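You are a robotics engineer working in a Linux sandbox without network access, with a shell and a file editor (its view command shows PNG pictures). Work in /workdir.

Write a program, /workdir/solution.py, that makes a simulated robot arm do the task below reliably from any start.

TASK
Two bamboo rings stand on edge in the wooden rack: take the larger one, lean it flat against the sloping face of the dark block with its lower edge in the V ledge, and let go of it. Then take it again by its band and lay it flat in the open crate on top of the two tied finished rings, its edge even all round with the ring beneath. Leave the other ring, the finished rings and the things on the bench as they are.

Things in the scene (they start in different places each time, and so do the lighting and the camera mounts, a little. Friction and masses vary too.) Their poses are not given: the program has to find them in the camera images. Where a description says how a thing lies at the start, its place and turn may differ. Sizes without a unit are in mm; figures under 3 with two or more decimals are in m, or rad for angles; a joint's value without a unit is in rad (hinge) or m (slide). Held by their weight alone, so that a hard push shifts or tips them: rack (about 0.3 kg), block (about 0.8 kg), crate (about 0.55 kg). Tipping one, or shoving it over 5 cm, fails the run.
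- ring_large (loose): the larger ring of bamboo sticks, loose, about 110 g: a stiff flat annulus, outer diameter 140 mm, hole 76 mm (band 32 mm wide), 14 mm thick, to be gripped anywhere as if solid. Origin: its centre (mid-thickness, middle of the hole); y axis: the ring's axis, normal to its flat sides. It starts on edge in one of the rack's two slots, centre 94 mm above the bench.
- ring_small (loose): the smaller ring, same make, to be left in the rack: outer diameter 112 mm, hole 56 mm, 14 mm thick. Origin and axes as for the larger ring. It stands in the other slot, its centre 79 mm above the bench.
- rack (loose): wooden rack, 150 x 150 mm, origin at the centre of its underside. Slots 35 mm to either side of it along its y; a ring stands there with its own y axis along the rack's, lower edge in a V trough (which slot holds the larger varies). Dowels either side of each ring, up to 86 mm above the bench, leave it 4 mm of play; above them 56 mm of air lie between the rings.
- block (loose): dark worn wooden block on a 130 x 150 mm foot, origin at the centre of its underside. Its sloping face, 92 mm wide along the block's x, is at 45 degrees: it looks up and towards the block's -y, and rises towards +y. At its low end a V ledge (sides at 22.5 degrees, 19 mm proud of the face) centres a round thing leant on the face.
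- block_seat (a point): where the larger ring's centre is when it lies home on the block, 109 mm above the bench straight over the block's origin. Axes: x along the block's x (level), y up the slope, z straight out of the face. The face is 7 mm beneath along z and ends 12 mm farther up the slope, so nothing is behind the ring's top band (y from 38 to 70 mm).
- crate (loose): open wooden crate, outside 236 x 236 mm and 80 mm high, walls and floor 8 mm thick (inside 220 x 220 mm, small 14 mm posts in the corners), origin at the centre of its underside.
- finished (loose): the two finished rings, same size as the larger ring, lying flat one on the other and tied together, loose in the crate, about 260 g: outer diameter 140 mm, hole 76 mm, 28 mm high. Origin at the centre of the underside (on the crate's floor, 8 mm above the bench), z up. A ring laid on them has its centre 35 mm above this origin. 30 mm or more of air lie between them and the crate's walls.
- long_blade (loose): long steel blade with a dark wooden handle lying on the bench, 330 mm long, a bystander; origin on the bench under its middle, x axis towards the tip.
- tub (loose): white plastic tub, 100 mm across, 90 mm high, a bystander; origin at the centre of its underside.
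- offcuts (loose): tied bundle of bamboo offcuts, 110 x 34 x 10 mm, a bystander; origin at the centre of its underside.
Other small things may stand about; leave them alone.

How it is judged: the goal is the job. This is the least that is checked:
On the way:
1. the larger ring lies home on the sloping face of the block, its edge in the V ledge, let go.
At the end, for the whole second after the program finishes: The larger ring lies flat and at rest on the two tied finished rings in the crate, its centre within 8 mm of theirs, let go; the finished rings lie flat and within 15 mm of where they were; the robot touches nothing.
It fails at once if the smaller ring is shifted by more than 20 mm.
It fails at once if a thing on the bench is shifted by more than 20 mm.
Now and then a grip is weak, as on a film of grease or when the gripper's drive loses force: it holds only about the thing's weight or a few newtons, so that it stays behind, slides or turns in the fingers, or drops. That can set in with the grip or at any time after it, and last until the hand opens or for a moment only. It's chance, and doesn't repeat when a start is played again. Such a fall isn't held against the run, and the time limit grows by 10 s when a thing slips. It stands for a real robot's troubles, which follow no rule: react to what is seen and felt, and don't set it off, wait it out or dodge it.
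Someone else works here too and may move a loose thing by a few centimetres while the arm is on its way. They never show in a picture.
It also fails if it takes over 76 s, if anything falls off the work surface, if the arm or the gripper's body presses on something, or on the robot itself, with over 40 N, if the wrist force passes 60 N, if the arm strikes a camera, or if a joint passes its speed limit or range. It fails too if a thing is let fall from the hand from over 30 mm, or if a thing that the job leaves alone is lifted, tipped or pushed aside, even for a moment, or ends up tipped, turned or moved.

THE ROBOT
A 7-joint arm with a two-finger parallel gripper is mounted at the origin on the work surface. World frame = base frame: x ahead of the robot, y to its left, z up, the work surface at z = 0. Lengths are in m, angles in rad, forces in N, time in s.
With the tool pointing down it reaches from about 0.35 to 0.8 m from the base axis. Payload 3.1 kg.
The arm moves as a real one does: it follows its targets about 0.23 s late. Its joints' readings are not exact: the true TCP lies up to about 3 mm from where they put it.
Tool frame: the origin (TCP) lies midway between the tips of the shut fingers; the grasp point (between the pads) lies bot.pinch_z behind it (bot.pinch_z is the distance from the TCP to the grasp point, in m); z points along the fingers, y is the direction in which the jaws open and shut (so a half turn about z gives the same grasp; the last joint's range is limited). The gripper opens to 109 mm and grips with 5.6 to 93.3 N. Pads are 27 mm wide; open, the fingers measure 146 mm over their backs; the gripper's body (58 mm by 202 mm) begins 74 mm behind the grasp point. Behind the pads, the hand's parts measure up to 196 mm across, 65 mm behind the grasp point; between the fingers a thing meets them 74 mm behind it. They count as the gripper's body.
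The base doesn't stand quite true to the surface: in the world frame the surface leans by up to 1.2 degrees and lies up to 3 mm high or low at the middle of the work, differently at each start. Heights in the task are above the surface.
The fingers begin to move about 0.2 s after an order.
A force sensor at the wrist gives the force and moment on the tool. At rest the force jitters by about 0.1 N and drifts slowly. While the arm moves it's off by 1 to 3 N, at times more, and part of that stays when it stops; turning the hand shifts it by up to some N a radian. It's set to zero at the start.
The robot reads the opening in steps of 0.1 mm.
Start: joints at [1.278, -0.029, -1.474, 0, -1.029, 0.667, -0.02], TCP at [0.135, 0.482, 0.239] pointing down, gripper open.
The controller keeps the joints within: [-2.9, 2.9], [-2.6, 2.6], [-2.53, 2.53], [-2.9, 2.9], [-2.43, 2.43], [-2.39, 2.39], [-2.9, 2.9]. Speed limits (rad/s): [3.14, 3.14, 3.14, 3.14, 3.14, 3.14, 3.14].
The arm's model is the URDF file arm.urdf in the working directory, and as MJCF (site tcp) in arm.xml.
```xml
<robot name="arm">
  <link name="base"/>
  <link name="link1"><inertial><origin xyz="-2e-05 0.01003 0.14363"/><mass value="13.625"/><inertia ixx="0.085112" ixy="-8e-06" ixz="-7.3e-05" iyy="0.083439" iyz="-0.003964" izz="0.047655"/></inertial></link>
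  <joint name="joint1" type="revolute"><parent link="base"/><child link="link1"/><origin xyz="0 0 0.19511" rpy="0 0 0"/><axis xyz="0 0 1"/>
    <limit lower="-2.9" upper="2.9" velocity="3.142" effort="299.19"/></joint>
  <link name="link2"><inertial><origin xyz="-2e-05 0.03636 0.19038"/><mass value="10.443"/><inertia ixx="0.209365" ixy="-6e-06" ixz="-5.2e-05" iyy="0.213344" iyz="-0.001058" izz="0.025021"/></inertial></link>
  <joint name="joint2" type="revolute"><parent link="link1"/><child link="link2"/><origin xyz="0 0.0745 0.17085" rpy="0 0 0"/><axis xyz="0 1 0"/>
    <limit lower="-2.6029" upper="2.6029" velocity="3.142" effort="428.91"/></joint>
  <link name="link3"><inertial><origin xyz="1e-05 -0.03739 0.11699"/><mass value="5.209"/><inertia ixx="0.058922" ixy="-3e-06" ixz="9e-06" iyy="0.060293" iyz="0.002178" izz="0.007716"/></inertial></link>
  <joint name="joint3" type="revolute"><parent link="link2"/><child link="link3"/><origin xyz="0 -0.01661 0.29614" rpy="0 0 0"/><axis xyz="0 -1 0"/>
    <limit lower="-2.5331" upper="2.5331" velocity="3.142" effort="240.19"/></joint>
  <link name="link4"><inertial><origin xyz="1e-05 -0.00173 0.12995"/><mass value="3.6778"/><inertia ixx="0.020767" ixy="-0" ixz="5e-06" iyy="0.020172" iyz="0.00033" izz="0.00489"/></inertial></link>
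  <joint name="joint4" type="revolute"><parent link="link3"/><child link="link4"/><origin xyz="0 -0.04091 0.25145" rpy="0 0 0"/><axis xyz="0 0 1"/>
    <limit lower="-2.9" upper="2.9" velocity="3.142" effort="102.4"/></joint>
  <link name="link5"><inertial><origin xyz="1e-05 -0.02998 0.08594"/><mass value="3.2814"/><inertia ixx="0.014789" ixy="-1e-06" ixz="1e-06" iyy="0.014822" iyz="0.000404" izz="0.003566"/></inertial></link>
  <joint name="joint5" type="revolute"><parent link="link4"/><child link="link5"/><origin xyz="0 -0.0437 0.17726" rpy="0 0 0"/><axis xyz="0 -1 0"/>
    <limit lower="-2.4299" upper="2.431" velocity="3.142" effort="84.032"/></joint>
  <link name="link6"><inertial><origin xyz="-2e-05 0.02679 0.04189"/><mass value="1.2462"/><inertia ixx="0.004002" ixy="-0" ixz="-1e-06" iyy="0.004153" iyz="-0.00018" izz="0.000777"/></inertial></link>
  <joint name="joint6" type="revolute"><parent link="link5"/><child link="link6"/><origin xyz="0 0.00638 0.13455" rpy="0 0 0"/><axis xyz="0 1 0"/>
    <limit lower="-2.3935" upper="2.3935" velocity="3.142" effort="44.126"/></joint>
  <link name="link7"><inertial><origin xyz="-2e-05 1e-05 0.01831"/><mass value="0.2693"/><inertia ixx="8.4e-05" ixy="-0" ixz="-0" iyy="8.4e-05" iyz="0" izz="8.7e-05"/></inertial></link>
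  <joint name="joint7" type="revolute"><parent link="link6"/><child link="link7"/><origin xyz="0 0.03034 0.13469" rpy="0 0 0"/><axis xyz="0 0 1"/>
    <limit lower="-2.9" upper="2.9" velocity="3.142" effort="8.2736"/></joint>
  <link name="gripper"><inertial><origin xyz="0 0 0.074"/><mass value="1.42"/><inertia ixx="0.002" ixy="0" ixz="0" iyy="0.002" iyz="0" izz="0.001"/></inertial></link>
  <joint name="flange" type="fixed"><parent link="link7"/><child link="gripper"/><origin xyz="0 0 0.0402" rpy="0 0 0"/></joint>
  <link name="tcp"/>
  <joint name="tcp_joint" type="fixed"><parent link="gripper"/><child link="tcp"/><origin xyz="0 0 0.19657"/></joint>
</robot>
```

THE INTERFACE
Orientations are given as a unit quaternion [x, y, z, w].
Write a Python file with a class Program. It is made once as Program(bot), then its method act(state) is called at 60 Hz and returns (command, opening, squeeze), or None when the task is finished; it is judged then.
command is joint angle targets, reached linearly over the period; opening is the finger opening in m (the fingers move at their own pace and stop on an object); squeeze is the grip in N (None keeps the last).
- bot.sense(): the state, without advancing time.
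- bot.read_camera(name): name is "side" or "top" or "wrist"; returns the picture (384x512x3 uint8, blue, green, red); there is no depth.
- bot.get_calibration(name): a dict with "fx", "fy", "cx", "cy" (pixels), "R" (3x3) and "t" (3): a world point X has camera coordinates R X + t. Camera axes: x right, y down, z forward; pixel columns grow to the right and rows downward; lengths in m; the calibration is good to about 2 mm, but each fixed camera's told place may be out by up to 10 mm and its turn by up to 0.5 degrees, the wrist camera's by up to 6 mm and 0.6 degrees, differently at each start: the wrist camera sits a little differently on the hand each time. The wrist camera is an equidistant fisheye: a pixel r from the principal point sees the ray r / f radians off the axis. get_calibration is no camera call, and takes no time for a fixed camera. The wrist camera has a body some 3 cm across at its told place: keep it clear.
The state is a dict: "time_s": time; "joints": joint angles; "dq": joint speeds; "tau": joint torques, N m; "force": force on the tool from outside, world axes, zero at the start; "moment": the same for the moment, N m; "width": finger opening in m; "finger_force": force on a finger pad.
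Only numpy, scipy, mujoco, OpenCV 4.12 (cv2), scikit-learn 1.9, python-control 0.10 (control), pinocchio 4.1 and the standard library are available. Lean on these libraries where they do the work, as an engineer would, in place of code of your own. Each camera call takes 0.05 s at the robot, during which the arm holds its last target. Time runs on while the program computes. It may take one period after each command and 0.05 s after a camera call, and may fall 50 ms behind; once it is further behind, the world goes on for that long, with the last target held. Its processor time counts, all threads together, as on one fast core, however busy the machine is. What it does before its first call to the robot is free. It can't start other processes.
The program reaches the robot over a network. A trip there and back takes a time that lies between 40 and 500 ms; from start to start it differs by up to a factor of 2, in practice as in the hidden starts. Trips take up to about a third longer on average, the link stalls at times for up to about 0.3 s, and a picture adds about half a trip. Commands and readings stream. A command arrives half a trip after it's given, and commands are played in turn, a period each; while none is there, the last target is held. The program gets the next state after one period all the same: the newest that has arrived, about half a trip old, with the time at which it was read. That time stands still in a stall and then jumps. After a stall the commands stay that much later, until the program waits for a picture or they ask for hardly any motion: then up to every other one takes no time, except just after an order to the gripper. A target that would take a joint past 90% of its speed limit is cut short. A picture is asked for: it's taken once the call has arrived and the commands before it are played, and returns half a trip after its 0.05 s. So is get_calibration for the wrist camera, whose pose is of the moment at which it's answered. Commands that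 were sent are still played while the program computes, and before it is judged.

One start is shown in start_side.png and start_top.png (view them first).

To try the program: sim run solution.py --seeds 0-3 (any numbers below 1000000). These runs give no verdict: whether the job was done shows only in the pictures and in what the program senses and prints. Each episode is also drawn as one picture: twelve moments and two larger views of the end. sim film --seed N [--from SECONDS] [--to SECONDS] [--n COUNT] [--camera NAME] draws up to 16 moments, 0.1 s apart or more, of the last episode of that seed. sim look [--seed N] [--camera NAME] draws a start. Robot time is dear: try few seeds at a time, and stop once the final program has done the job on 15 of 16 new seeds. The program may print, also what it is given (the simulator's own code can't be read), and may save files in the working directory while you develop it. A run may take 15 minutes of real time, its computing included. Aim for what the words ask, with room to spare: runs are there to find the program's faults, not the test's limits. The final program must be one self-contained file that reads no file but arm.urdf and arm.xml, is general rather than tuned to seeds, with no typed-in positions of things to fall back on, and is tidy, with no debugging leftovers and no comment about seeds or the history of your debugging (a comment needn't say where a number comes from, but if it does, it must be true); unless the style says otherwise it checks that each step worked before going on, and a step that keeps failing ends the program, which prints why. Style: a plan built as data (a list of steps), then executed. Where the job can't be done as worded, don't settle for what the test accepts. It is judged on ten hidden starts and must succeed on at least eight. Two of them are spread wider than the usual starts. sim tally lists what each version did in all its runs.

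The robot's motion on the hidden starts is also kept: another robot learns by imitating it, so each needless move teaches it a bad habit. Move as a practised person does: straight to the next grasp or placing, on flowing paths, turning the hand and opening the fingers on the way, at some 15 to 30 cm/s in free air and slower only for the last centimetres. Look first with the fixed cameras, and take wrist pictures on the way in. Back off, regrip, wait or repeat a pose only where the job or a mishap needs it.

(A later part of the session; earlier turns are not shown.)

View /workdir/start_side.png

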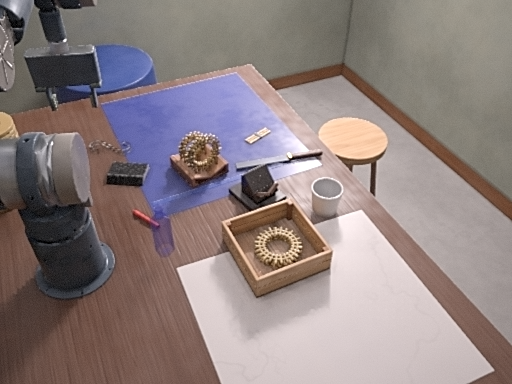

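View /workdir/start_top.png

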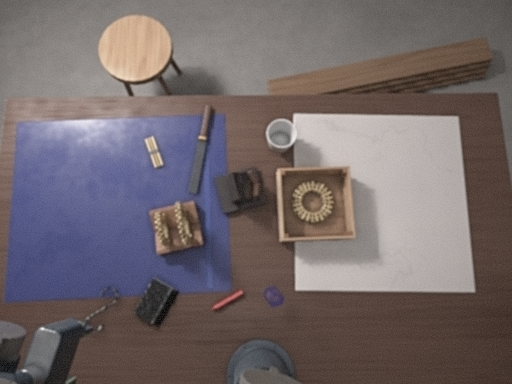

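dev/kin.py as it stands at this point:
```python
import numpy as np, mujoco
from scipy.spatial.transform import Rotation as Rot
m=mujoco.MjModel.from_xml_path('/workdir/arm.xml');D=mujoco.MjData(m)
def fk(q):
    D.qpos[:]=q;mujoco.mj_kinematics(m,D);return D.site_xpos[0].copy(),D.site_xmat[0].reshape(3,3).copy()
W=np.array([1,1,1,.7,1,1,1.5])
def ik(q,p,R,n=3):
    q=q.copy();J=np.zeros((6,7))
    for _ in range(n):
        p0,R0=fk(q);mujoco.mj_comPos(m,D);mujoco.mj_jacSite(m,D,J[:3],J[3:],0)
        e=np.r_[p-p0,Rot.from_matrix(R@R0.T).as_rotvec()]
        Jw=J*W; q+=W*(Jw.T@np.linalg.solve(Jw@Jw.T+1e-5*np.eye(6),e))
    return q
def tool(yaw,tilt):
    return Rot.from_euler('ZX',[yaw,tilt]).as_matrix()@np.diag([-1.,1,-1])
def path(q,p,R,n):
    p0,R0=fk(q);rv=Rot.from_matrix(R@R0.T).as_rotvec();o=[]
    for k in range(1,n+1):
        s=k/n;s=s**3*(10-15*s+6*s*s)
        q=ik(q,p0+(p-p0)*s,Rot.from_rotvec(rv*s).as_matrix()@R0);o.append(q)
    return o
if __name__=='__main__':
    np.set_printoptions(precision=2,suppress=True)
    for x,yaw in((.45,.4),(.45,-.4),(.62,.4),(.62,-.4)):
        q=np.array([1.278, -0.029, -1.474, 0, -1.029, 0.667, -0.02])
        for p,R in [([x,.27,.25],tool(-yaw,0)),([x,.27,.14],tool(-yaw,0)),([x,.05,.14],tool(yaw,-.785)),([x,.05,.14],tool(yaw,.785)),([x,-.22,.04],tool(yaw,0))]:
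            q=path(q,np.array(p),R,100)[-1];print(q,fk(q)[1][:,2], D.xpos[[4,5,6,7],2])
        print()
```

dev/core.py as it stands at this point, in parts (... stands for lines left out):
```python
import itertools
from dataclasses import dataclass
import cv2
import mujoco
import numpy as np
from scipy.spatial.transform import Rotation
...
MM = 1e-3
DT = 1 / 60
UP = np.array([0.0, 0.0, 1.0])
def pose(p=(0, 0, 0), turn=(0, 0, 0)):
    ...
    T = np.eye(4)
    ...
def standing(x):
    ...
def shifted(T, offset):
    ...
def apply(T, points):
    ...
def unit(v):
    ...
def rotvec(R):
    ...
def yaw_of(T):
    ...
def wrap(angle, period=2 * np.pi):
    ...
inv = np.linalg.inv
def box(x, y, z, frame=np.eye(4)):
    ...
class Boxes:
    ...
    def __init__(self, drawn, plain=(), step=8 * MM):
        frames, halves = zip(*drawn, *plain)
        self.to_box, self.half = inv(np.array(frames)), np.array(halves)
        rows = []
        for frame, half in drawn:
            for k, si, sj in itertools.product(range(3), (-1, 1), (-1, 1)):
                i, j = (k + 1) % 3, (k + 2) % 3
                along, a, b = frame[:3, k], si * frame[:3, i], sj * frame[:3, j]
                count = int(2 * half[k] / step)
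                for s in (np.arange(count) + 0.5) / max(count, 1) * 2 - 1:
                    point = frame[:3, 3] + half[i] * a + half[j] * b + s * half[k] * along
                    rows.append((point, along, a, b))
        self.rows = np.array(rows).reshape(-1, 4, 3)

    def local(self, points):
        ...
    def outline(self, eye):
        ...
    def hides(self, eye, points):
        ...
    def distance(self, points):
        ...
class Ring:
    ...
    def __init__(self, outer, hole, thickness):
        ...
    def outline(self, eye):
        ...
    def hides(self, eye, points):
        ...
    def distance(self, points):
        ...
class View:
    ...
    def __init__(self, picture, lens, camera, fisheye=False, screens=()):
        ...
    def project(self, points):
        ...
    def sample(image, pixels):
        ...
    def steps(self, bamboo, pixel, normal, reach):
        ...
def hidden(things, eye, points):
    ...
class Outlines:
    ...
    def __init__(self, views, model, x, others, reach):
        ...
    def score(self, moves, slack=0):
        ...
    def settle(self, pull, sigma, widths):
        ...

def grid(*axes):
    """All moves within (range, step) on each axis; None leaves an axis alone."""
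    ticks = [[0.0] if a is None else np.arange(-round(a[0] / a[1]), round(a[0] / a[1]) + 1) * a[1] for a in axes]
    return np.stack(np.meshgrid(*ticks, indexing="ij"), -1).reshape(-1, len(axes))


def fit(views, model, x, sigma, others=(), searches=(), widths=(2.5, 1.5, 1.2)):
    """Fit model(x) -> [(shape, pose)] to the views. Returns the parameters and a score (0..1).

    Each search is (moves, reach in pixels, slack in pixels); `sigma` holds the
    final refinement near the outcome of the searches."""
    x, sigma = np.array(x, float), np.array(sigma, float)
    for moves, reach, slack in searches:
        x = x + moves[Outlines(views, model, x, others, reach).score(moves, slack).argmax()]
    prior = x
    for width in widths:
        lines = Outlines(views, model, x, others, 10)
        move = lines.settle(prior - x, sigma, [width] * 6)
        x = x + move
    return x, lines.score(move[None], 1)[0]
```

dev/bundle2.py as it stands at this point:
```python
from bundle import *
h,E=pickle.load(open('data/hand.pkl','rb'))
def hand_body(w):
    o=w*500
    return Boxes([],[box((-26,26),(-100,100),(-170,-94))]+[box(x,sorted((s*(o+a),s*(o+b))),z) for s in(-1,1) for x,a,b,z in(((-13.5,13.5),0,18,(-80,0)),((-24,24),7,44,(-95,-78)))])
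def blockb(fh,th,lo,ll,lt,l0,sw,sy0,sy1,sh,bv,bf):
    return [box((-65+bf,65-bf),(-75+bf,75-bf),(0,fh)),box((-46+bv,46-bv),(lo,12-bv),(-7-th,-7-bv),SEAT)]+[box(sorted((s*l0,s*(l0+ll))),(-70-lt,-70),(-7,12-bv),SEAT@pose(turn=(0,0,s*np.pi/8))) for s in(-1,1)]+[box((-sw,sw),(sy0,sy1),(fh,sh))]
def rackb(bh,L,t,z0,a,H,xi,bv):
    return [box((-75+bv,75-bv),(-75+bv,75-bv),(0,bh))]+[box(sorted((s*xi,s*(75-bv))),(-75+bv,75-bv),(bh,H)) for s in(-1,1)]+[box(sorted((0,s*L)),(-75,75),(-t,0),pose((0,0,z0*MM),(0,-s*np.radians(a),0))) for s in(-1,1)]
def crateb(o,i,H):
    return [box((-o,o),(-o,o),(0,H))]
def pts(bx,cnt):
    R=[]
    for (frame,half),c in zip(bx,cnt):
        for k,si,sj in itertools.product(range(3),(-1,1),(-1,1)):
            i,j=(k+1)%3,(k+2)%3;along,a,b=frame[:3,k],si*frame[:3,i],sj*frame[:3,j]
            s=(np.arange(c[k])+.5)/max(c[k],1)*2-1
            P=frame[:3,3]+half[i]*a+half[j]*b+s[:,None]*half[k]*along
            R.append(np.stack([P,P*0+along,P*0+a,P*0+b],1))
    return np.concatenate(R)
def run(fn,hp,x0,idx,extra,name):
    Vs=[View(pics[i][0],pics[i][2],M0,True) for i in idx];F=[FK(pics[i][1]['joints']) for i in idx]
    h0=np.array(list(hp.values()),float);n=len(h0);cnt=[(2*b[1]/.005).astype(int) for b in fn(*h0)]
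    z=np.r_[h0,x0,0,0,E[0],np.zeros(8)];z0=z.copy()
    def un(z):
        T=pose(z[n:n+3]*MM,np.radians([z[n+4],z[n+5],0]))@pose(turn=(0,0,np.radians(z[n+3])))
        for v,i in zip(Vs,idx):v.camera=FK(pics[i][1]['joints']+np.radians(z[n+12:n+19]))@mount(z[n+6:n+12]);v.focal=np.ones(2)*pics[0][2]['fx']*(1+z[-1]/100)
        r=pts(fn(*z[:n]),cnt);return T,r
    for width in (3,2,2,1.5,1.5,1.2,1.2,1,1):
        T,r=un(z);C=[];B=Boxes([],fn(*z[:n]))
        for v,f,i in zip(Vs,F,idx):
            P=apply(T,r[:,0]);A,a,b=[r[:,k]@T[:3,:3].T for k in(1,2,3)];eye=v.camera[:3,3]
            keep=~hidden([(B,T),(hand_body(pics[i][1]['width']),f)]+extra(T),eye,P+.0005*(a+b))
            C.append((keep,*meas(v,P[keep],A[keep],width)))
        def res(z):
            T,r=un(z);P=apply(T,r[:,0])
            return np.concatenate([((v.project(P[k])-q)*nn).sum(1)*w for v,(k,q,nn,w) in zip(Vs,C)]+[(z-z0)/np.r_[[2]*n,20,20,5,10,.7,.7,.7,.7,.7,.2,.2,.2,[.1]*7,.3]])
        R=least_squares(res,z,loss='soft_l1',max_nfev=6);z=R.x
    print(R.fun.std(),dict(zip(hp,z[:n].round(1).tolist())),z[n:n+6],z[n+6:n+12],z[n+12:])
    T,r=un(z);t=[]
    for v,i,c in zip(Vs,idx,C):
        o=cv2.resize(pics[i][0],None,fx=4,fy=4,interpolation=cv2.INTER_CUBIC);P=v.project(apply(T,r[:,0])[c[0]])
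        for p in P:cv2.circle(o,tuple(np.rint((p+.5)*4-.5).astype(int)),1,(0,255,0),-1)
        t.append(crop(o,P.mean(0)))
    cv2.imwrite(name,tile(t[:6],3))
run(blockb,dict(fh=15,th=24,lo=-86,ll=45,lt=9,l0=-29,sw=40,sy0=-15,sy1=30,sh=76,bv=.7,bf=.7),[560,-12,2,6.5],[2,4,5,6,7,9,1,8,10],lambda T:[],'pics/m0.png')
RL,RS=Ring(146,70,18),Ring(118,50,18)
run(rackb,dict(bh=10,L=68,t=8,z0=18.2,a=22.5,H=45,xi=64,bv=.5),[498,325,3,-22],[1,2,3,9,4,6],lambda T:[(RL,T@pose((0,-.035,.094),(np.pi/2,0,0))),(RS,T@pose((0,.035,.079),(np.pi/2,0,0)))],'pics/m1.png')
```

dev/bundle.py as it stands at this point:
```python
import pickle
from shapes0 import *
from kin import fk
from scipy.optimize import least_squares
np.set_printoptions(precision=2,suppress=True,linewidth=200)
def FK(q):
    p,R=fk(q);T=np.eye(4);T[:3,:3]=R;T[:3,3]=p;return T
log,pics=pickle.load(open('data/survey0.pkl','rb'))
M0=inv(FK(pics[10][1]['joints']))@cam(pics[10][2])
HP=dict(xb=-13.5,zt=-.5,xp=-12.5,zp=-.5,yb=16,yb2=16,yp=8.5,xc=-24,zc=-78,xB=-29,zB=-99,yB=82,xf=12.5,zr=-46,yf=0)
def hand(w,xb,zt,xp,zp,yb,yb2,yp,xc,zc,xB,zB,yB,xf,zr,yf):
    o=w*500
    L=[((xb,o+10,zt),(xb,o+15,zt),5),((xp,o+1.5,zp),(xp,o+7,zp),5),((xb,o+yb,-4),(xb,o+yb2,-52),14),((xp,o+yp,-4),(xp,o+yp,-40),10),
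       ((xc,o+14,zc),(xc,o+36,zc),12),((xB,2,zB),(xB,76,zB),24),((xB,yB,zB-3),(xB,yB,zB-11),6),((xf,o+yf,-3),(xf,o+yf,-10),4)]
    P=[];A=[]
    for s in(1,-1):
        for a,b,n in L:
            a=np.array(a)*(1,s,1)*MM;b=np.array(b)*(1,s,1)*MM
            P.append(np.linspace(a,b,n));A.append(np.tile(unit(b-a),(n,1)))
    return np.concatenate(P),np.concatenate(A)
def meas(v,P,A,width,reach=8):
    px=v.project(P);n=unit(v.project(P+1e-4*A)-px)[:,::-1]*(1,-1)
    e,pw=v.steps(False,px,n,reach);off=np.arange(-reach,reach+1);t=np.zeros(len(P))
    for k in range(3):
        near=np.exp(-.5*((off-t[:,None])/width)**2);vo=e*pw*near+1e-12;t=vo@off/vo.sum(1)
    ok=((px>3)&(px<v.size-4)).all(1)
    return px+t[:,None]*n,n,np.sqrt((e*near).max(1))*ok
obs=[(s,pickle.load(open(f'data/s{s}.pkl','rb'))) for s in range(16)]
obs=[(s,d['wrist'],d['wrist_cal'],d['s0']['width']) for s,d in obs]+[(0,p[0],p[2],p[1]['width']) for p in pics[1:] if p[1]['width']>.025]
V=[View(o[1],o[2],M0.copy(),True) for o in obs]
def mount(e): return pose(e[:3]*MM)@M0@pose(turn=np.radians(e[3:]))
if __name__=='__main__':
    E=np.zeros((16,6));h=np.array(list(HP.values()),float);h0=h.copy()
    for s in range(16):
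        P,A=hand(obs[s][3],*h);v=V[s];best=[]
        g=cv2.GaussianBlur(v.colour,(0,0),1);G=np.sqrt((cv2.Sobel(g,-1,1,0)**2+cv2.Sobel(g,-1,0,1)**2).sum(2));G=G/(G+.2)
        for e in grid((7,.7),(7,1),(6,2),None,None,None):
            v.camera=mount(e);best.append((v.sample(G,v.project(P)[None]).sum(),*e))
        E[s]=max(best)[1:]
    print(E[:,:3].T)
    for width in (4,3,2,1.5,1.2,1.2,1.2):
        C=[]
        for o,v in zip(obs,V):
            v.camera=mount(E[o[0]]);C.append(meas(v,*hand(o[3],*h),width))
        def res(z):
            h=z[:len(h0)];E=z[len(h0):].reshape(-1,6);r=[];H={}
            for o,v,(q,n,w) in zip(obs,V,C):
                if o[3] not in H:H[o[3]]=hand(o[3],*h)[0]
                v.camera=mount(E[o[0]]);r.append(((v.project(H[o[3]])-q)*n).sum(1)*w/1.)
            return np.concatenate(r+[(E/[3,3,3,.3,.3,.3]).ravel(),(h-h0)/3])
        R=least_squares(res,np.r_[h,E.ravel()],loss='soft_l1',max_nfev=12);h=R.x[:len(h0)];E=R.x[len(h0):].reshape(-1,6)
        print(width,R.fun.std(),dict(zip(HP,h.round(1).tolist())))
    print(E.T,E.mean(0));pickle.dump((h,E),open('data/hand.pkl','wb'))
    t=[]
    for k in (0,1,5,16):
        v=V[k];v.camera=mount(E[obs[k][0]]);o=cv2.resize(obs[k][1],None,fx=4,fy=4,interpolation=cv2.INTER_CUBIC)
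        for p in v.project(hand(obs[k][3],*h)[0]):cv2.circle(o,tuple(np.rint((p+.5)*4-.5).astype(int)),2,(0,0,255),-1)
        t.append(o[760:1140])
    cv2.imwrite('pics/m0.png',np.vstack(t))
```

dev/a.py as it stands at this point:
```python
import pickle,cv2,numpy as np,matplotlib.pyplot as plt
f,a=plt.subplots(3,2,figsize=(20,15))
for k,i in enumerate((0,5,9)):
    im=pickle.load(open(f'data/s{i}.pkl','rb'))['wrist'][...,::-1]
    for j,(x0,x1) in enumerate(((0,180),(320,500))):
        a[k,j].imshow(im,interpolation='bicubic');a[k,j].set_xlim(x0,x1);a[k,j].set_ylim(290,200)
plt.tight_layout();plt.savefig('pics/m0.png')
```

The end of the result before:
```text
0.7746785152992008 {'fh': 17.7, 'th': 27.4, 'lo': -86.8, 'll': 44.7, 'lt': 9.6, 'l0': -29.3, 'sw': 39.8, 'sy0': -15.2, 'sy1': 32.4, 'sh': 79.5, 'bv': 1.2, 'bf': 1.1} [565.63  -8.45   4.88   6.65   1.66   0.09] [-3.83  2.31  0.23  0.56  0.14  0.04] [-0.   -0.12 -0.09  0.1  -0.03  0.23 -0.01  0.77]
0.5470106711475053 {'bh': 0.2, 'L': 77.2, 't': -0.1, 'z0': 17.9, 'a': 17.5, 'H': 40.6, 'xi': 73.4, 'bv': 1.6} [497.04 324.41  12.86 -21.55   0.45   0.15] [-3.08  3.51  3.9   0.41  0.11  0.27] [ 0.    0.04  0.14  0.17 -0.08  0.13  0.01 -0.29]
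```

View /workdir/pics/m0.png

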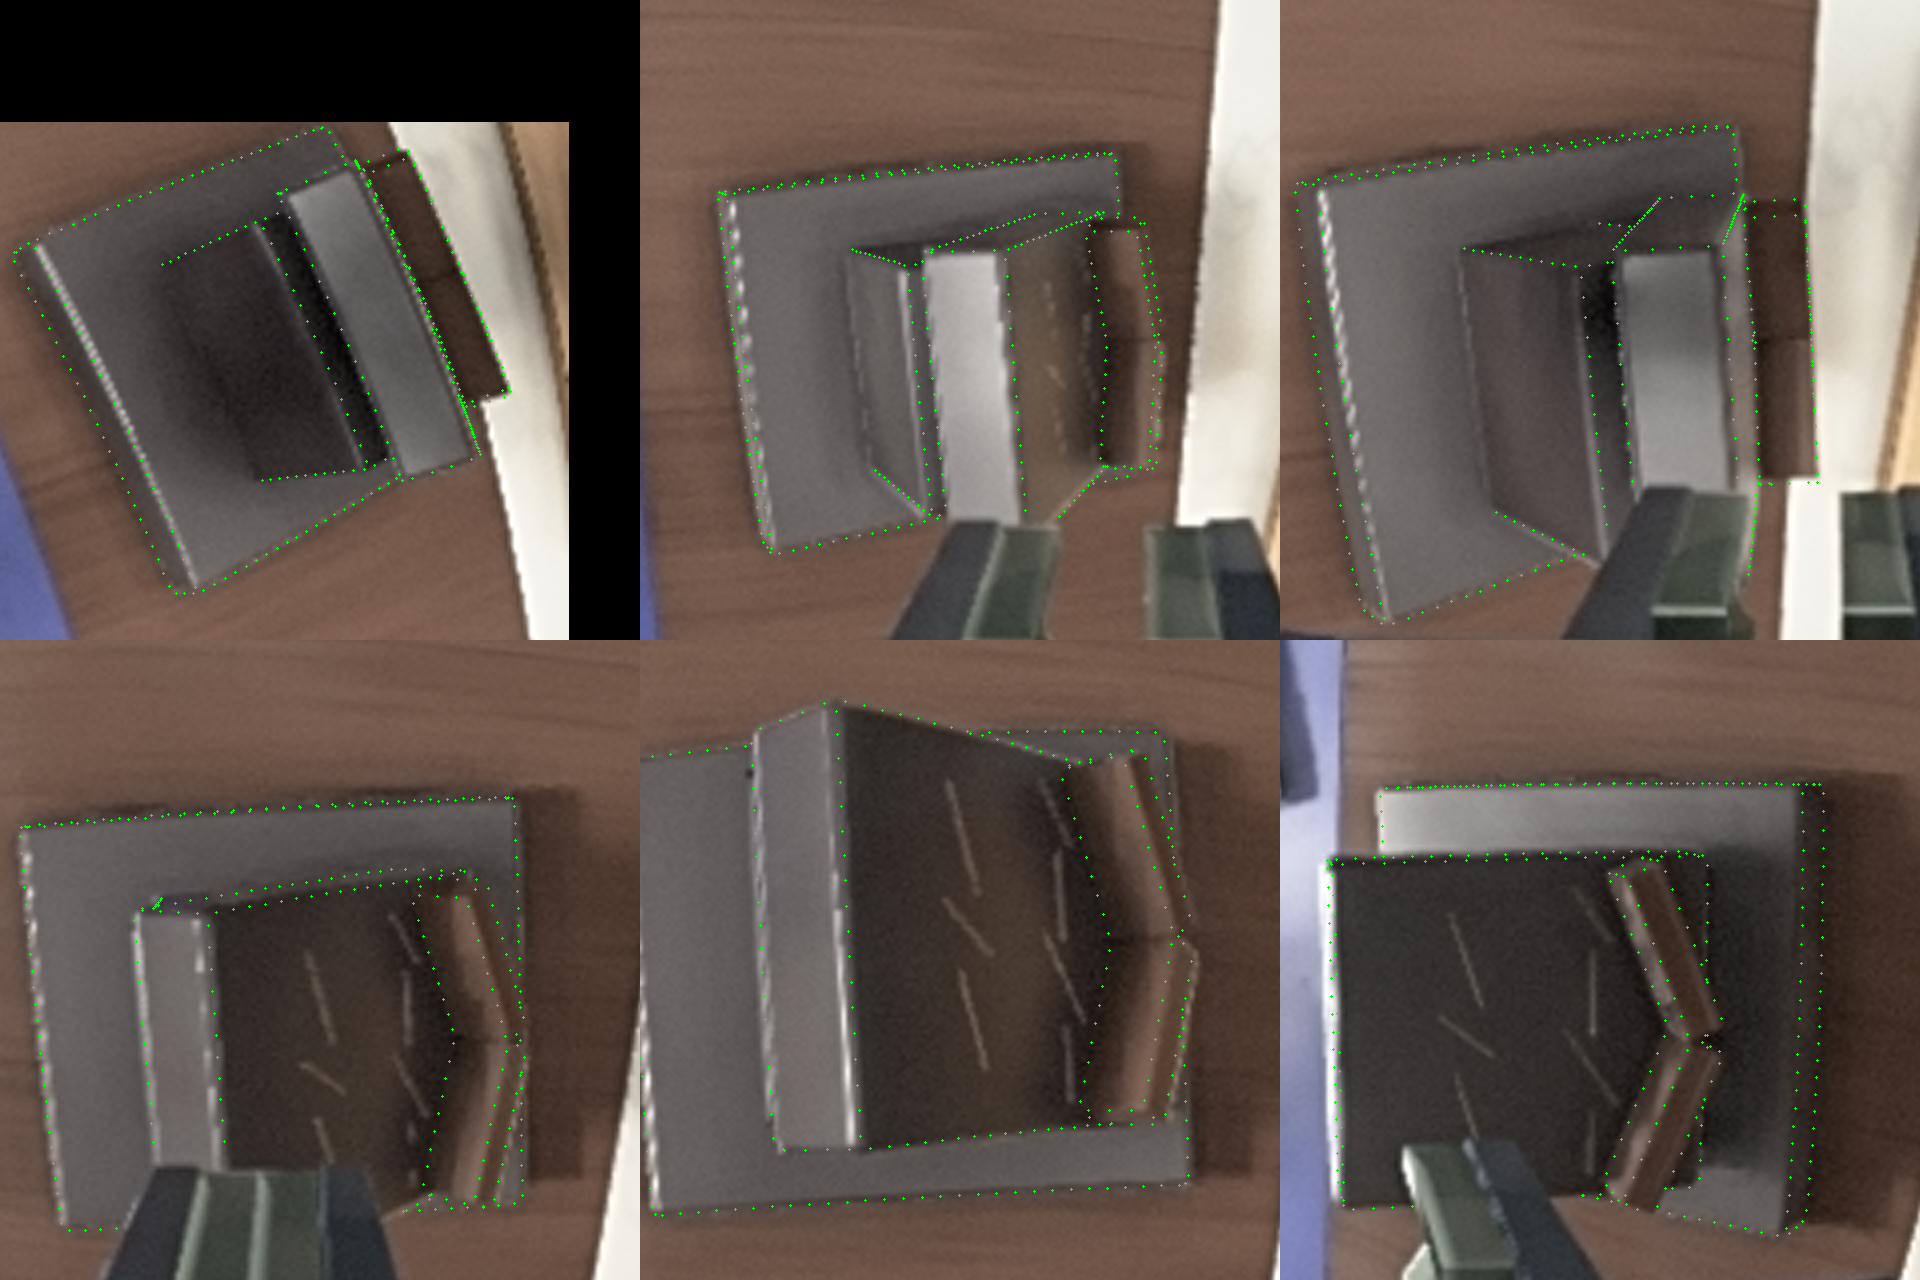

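```bash
cd /workdir; cat > dev/scene.py <<'E'


# ---------------------------------------------------------------- the things

SIDES = (-1, 1)
SEAT = pose((0, 0, 109 * MM), (np.pi / 4, 0, 0))
ON_EDGE = pose(turn=(np.pi / 2, 0, 0))
LARGE_SLOT = pose((0, -35 * MM, 94 * MM)) @ ON_EDGE  # the rack's -y is taken towards the larger ring
SMALL_SLOT = pose((0, 35 * MM, 79 * MM)) @ ON_EDGE
LARGE, SMALL, FINISHED = Ring(140, 76, 14), Ring(112, 56, 14), Ring(140, 76, 28)
FINISHED_HEIGHT = 22 * MM  # of their middle above the bench
RACK = Boxes([box((-74, 74), (-74, 74), (0, 12))]
             + [box(sorted((0, 77 * s)), (-74, 74), (-4, 0), pose((0, 0, 21 * MM), (0, -0.31 * s, 0))) for s in SIDES],
             [box(sorted((68 * s, 73 * s)), (-73, 73), (12, 42)) for s in SIDES])
DOWELS = Boxes([], [box((x - 4, x + 4), (y - 4, y + 4), (20, 86)) for x in (-42, 42) for y in (-48, -22, 22, 48)])
BLOCK = Boxes([box((-64, 64), (-74, 74), (0, 17)), box((-45, 45), (-87, 11), (-34, -8), SEAT)]
              + [box(sorted((-29 * s, 15.5 * s)), (-79.5, -70), (-7, 11), SEAT @ pose(turn=(0, 0, s * np.pi / 8)))
                 for s in SIDES],
              [box((-40, 40), (-15, 32), (17, 79))], step=6 * MM)
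CRATE = Boxes([box((-117.5, 117.5), (110.5, 117.5), (0, 79.5), pose(turn=(0, 0, k * np.pi / 2))) for k in range(4)],
              [box((-110, 110), (-110, 110), (0, 8))]
              + [box(sorted((96 * a, 110 * a)), sorted((96 * b, 110 * b)), (8, 79)) for a in SIDES for b in SIDES],
              step=12 * MM)


def hand_shape(width):
    """The gripper and its camera at an opening, in the tool frame."""
    gap = width / MM / 2
    parts = [box((-26, 26), (-101, 101), (-165, -94)), box((-88, -30), (-28, 10), (-200, -180))]
    for s in SIDES:
        parts += [box((-13.5, 13.5), sorted((s * gap, s * (gap + 18))), (-80, 0)),
                  box((-24, 24), sorted((s * gap, s * (gap + 44))), (-95, -77))]
    return Boxes([], parts)


class HandEdges:
    """The edges of the hand that the wrist camera sees, in the tool frame."""
    bamboo = False

    def __init__(self, width):
        gap = width / MM / 2
        lines = [((-13.2, gap + 10, -3.3), (-13.2, gap + 15, -3.3), 5),   # tip of the finger
                 ((-10.9, gap + 1.5, 1.3), (-10.9, gap + 7, 1.3), 5),     # tip of the pad
                 ((-13.2, gap + 16, -4), (-13.2, gap + 17.5, -52), 14),   # back of the finger
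                 ((-10.9, gap + 10, -4), (-10.9, gap + 10, -40), 10),     # back of the pad
                 ((12.3, gap - 0.4, -3), (12.3, gap - 0.4, -10), 4),      # far edge of the pad
                 ((-23.7, gap + 14, -79.5), (-23.7, gap + 36, -79.5), 12),  # carriage
                 ((-25.6, 2, -94.9), (-25.6, 76, -94.9), 24),             # front of the body
                 ((-25.6, 89.1, -98), (-25.6, 89.1, -106), 6)]            # end of the body
        self.rows = np.array([(p, unit(np.subtract(b, a))) for a, b, n in lines for p in np.linspace(a, b, n) * MM])
        self.rows = np.r_[self.rows, self.rows * (1, -1, 1)]

    def outline(self, eye):
        point, along = self.rows.transpose(1, 0, 2)
        return point, along, unit(np.cross(along, eye - point)), np.ones(len(point))

    def hides(self, eye, points):
        return np.zeros(len(points), bool)


def rack_model(x):
    T = standing(x)
    return [(RACK, T), (LARGE, T @ LARGE_SLOT), (SMALL, T @ SMALL_SLOT)]


def block_model(x):
    return [(BLOCK, standing(x))]


def crate_model(x):
    return [(CRATE, standing(x))]


def finished_model(x):
    return [(FINISHED, pose(x[:3] + FINISHED_HEIGHT * UP))]


def nudge(T, x):
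    """A ring's pose moved along its own axes (x[:3]) and tilted about them (x[3:5])."""
    return T @ pose(x[:3], (x[3], x[4], 0))


# ---------------------------------------------------------------- finding them

class Mishap(Exception):
    """A step did not work."""


CELL = 4 * MM
BENCH = np.stack(np.meshgrid(np.arange(0.1, 0.9, CELL), np.arange(-0.7, 0.7, CELL), indexing="ij"), -1)
IN_REACH = np.abs(np.linalg.norm(BENCH, axis=2) - 0.575) < 0.26


def plan_view(view, image, height):
    """An image laid out on the bench's grid, as if all of it were at one height."""
    return view.sample(image, view.project(np.dstack([BENCH, np.full(BENCH.shape[:2], height)])))


def peaks(plan, inner, outer, count, apart=0.09):
    """Places where `plan` is higher on an annulus than on the rest of a slightly larger disc."""
    radius = np.hypot(*np.mgrid[-25:26, -25:26]) * CELL
    on = (radius >= inner) & (radius < outer)
    off = ~on & (radius < outer + 0.025)
    response = np.where(IN_REACH, cv2.filter2D(plan, -1, on / on.sum() - off / off.sum()), -np.inf)
    found = []
    for _ in range(count):
        found.append(BENCH.reshape(-1, 2)[response.argmax()])
        response[np.linalg.norm(BENCH - found[-1], axis=2) < apart] = -np.inf
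    return found


def find_standing(name, top, side, model, places, yaws):
    """Try a model at some places and turns in the top view; the side view decides among the best."""
    moves = grid((0.028, 0.004), (0.028, 0.004), None, (0.2, 0.1))
    tries = []
    for place, yaw in itertools.product(places, yaws):
        x = np.r_[place, 0, yaw]
        scores = Outlines([top], model, x, (), 16).score(moves, 1)
        tries.append((scores.max(), x + moves[scores.argmax()]))
    best = []
    for _, x in sorted(tries, key=lambda t: -t[0])[:5]:
        x, above = fit([top], model, x, (0.01, 0.01, 0.001, 0.1), widths=(1.5, 1.0))
        beside = Outlines([side], model, x, (), 14).score(grid((0.027, 0.003), (0.027, 0.003), None, (0.06, 0.06)))
        best.append((above + beside.max(), x))
    score, x = max(best, key=lambda t: t[0])
    if score < 0.15:
        raise Mishap(f"the {name} is not to be seen")
    return x


def survey(top, side):
    """Rough places of the rack, block, crate and finished rings from the fixed cameras."""
    around = np.arange(12) * np.pi / 6
    finished = np.r_[peaks(plan_view(top, top.bamboo, 0.036), LARGE.inner, LARGE.outer, 1)[0], 0]
    finished = fit([top], finished_model, finished, (0.01, 0.01, 0.001))[0]
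    crate = find_standing("crate", top, side, crate_model, [finished[:2]], around[:3])
    speckle = np.abs(top.light - cv2.blur(top.light, (5, 5))) * (top.bamboo > 0.03)
    speckle = plan_view(top, speckle, 0.1) * (np.linalg.norm(BENCH - crate[:2], axis=2) > 0.19)
    rack = find_standing("rack", top, side, rack_model, peaks(speckle, 0, 0.07, 2), around)
    dark = -top.light - 2 * np.abs(top.red) - 2 * np.abs(top.colour[..., 2])
    dark = plan_view(top, np.maximum(dark, np.percentile(dark, 60)), 0.03)
    block = find_standing("block", top, side, block_model, peaks(dark, 0, 0.065, 3), around)
    return rack, block, crate, finished


def find_mount(picture, lens, told, width):
    """The wrist camera's pose on the hand, corrected by where the hand shows in its picture."""
    edges, view = HandEdges(width), View(picture, lens, np.eye(4), fisheye=True)
    def mount(x):
        return shifted(told, x[:3]) @ pose(turn=x[3:])
    coarse = grid((7 * MM, 0.7 * MM), (7 * MM, MM), (6 * MM, 2 * MM), (0.007, 0.007), None, None)
    x, score = fit([view], lambda x: [(edges, inv(mount(x)))], np.zeros(6), (3 * MM,) * 3 + (0.004,) * 3,
                   searches=[(coarse, 36, 2)], widths=(3, 2, 1.5, 1.2), prior=np.zeros(6))
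    if score < 0.15:
        raise Mishap("the wrist camera does not show the hand")
    return mount(x)
E
python - <<'E'
s=open('/workdir/dev/core.py').read()
s=s.replace("widths=(2.5, 1.5, 1.2)):","widths=(2.5, 1.5, 1.2), prior=None):").replace("    prior = x\n","    prior = x if prior is None else prior\n").replace("""`sigma` holds the
    final refinement near the outcome of the searches.""","""`sigma` holds the
    final refinement near `prior`, or else near the outcome of the searches.""")
s=s.replace("for frame, half in drawn:","for frame, half in drawn:")
open('/workdir/dev/core.py','w').write(s)
E
cat > dev/tools.py <<'E'
import os;os.environ['OMP_NUM_THREADS']='1';os.environ['OPENBLAS_NUM_THREADS']='1'
import sys,pickle,time;sys.path.insert(0,'/workdir')
from solution import *
np.set_printoptions(precision=4,suppress=True,linewidth=200)
def draw(view,img,things,others=(),S=4,col=(0,255,0),o=None):
    L=Outlines([view],lambda x:things,np.zeros(1),others,3)
    if o is None:o=cv2.resize(img,None,fx=S,fy=S,interpolation=cv2.INTER_CUBIC)
    P=np.concatenate([m[1] for m in L.marks]) if L.marks else np.zeros((1,2))
    for p in P: cv2.circle(o,tuple(np.rint((p+.5)*S-.5).astype(int)),1 if S>2 else 0,col,-1)
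    return o,P.mean(0)
def crop(o,c,S=4,h=80):
    o=cv2.copyMakeBorder(o,h*S,h*S,h*S,h*S,cv2.BORDER_CONSTANT);x,y=(np.clip(c,0,[511,383])*S).astype(int);return o[y:y+2*h*S,x:x+2*h*S]
def tile(t,n):
    t=list(t)+[t[0]*0]*(-len(t)%n);return np.vstack([np.hstack(t[i:i+n]) for i in range(0,len(t),n)])
def cam(c):
    T=np.eye(4);T[:3,:3]=c['R'];T[:3,3]=c['t'];return inv(T)
from kin import fk
def FK(q):
    p,R=fk(q);T=np.eye(4);T[:3,:3]=R;T[:3,3]=p;return T
E
cat dev/core.py dev/scene.py > solution.py
cat > dev/t1.py <<'E'
from tools import *
t=[];h,E=pickle.load(open('data/hand.pkl','rb'))
for s in range(16):
    d=pickle.load(open(f'data/s{s}.pkl','rb'));t0=time.time()
    top,side=[View(d[n],d[n+'_cal'],cam(d[n+'_cal'])) for n in('top','side')]
    r,b,c,f=survey(top,side);t1=time.time()
    told=inv(FK(d['s0']['joints']))@cam(d['wrist_cal']);M=find_mount(d['wrist'],d['wrist_cal'],told,d['s0']['width'])
    print(s,r,b,c,f,round(t1-t0,2),round(time.time()-t1,2),((M-told)[:3,3]*1e3-E[s,:3]).round(1),np.degrees(rotvec(told[:3,:3].T@M[:3,:3])).round(2))
    t.append(draw(top,d['top'],rack_model(r)+block_model(b)+crate_model(c)+finished_model(f),S=2)[0][280:560,220:800])
cv2.imwrite('pics/m0.png',tile(t,3))
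E
python dev/t1.py
```

View /workdir/pics/m0.png

```text
0 [ 0.5012  0.3215  0.     -0.3637] [ 0.5748 -0.05    0.      3.1713] [ 0.5388 -0.3101 -0.0001 -0.1812] [ 0.5351 -0.3066  0.    ] 0.46 0.03 [ 0.4 -1.7  0.3] [0.08 0.08 0.37]
1 [0.5925 0.3718 0.0001 0.0706] [ 0.5973  0.0422 -0.     -0.1168] [ 0.5867 -0.3739 -0.0003  0.1333] [ 0.5778 -0.3689  0.    ] 0.42 0.02 [-0.5 -0.  -0.5] [0.12 0.09 0.09]
2 [ 0.591   0.2918  0.0001 -0.0304] [ 0.5176  0.0986 -0.     -0.0547] [ 0.5807 -0.1818 -0.      0.1165] [ 0.573  -0.1871  0.    ] 0.42 0.02 [ 0.2 -0.4 -0.2] [ 0.01 -0.04 -0.11]
3 [ 0.41    0.3708 -0.0001  3.5095] [ 0.5834  0.1169 -0.      0.1252] [ 0.6104 -0.2261 -0.      0.1676] [ 0.613  -0.2226  0.    ] 0.43 0.02 [-0.1 -0.5 -0.4] [0.05 0.07 0.21]
4 [ 0.4825  0.3592 -0.      0.0754] [0.5992 0.0257 0.     0.0876] [ 0.4408 -0.2735 -0.0001  1.2892] [ 0.4342 -0.2626  0.    ] 0.4 0.02 [0.1 0.  0.2] [0.02 0.05 0.26]
5 [ 0.5894  0.3139 -0.0001  3.1962] [0.4242 0.0239 0.     3.2445] [ 0.5575 -0.2919 -0.0003 -0.1618] [ 0.5475 -0.2773 -0.    ] 0.38 0.02 [ 0.  -0.2 -0.1] [-0.05 -0.05 -0.09]
6 [ 0.4692  0.3937 -0.      2.8716] [ 0.2145  0.307  -0.      2.6855] [ 0.6455 -0.2318 -0.      0.5916] [ 0.6407 -0.2311  0.    ] 0.38 0.02 [-0.4  0.4 -0.3] [0.1  0.05 0.26]
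7 [0.4407 0.2755 0.     0.134 ] [ 0.5564 -0.0774  0.      0.0089] [ 0.5614 -0.3699 -0.0001 -0.1641] [ 0.5519 -0.3665  0.    ] 0.39 0.02 [-0.3  0.5 -0.3] [0.09 0.09 0.26]
8 [ 0.3951  0.4427 -0.      0.5962] [0.4995 0.0296 0.     0.1252] [ 0.535  -0.2437 -0.     -0.0173] [ 0.5285 -0.2397  0.    ] 0.37 0.02 [-0.1 -0.2 -0.3] [ 0.03 -0.   -0.18]
9 [0.4707 0.2417 0.0001 0.0358] [ 0.5151  0.0371 -0.      0.2387] [ 0.5954 -0.2199 -0.     -0.2879] [ 0.585  -0.2221  0.    ] 0.39 0.02 [ 0.7  0.7 -0.3] [-0.16 -0.04  0.08]
10 [ 0.5934  0.3803 -0.      0.1124] [ 0.2198  0.3132 -0.      2.6584] [ 0.5254 -0.3882 -0.      1.2925] [ 0.5277 -0.3918  0.    ] 0.39 0.02 [ 0.1  0.2 -0.1] [0.02 0.14 0.28]
11 [ 0.4606  0.4074 -0.0001  0.0155] [ 0.4729 -0.0736  0.     -0.1751] [ 0.436  -0.3902 -0.0001  0.1169] [ 0.4262 -0.3796  0.    ] 0.39 0.02 [ 0.1  0.  -0.2] [ 0.07 -0.06 -0.05]
12 [ 0.4068  0.3647 -0.     -0.1264] [ 0.4819 -0.0579 -0.     -0.0398] [ 0.6261 -0.3357 -0.0001 -0.3076] [ 0.6223 -0.3295  0.    ] 0.39 0.02 [-0.3 -0.9 -0.5] [0.02 0.05 0.07]
13 [ 0.5946  0.3275 -0.0001  3.1342] [ 0.5561 -0.0721  0.      0.1504] [ 0.5064 -0.3375 -0.0001  0.0251] [ 0.5058 -0.338   0.    ] 0.39 0.02 [ 0.4  0.3 -0.3] [-0.12 -0.08 -0.05]
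14 [0.4642 0.2354 0.0001 3.5584] [ 0.553   0.0345  0.     -0.0115] [ 0.5739 -0.3459 -0.0001  0.244 ] [ 0.5758 -0.3504  0.    ] 0.4 0.02 [ 0.3 -0.2 -0. ] [-0.01  0.02  0.16]
15 [ 0.4933  0.327  -0.     -0.3022] [ 0.6507 -0.0591  0.     -0.22  ] [ 0.5232 -0.3993 -0.0001  0.062 ] [ 0.533 -0.398  0.   ] 0.38 0.02 [-0.8 -0.5 -0.7] [0.1  0.13 0.07]
```

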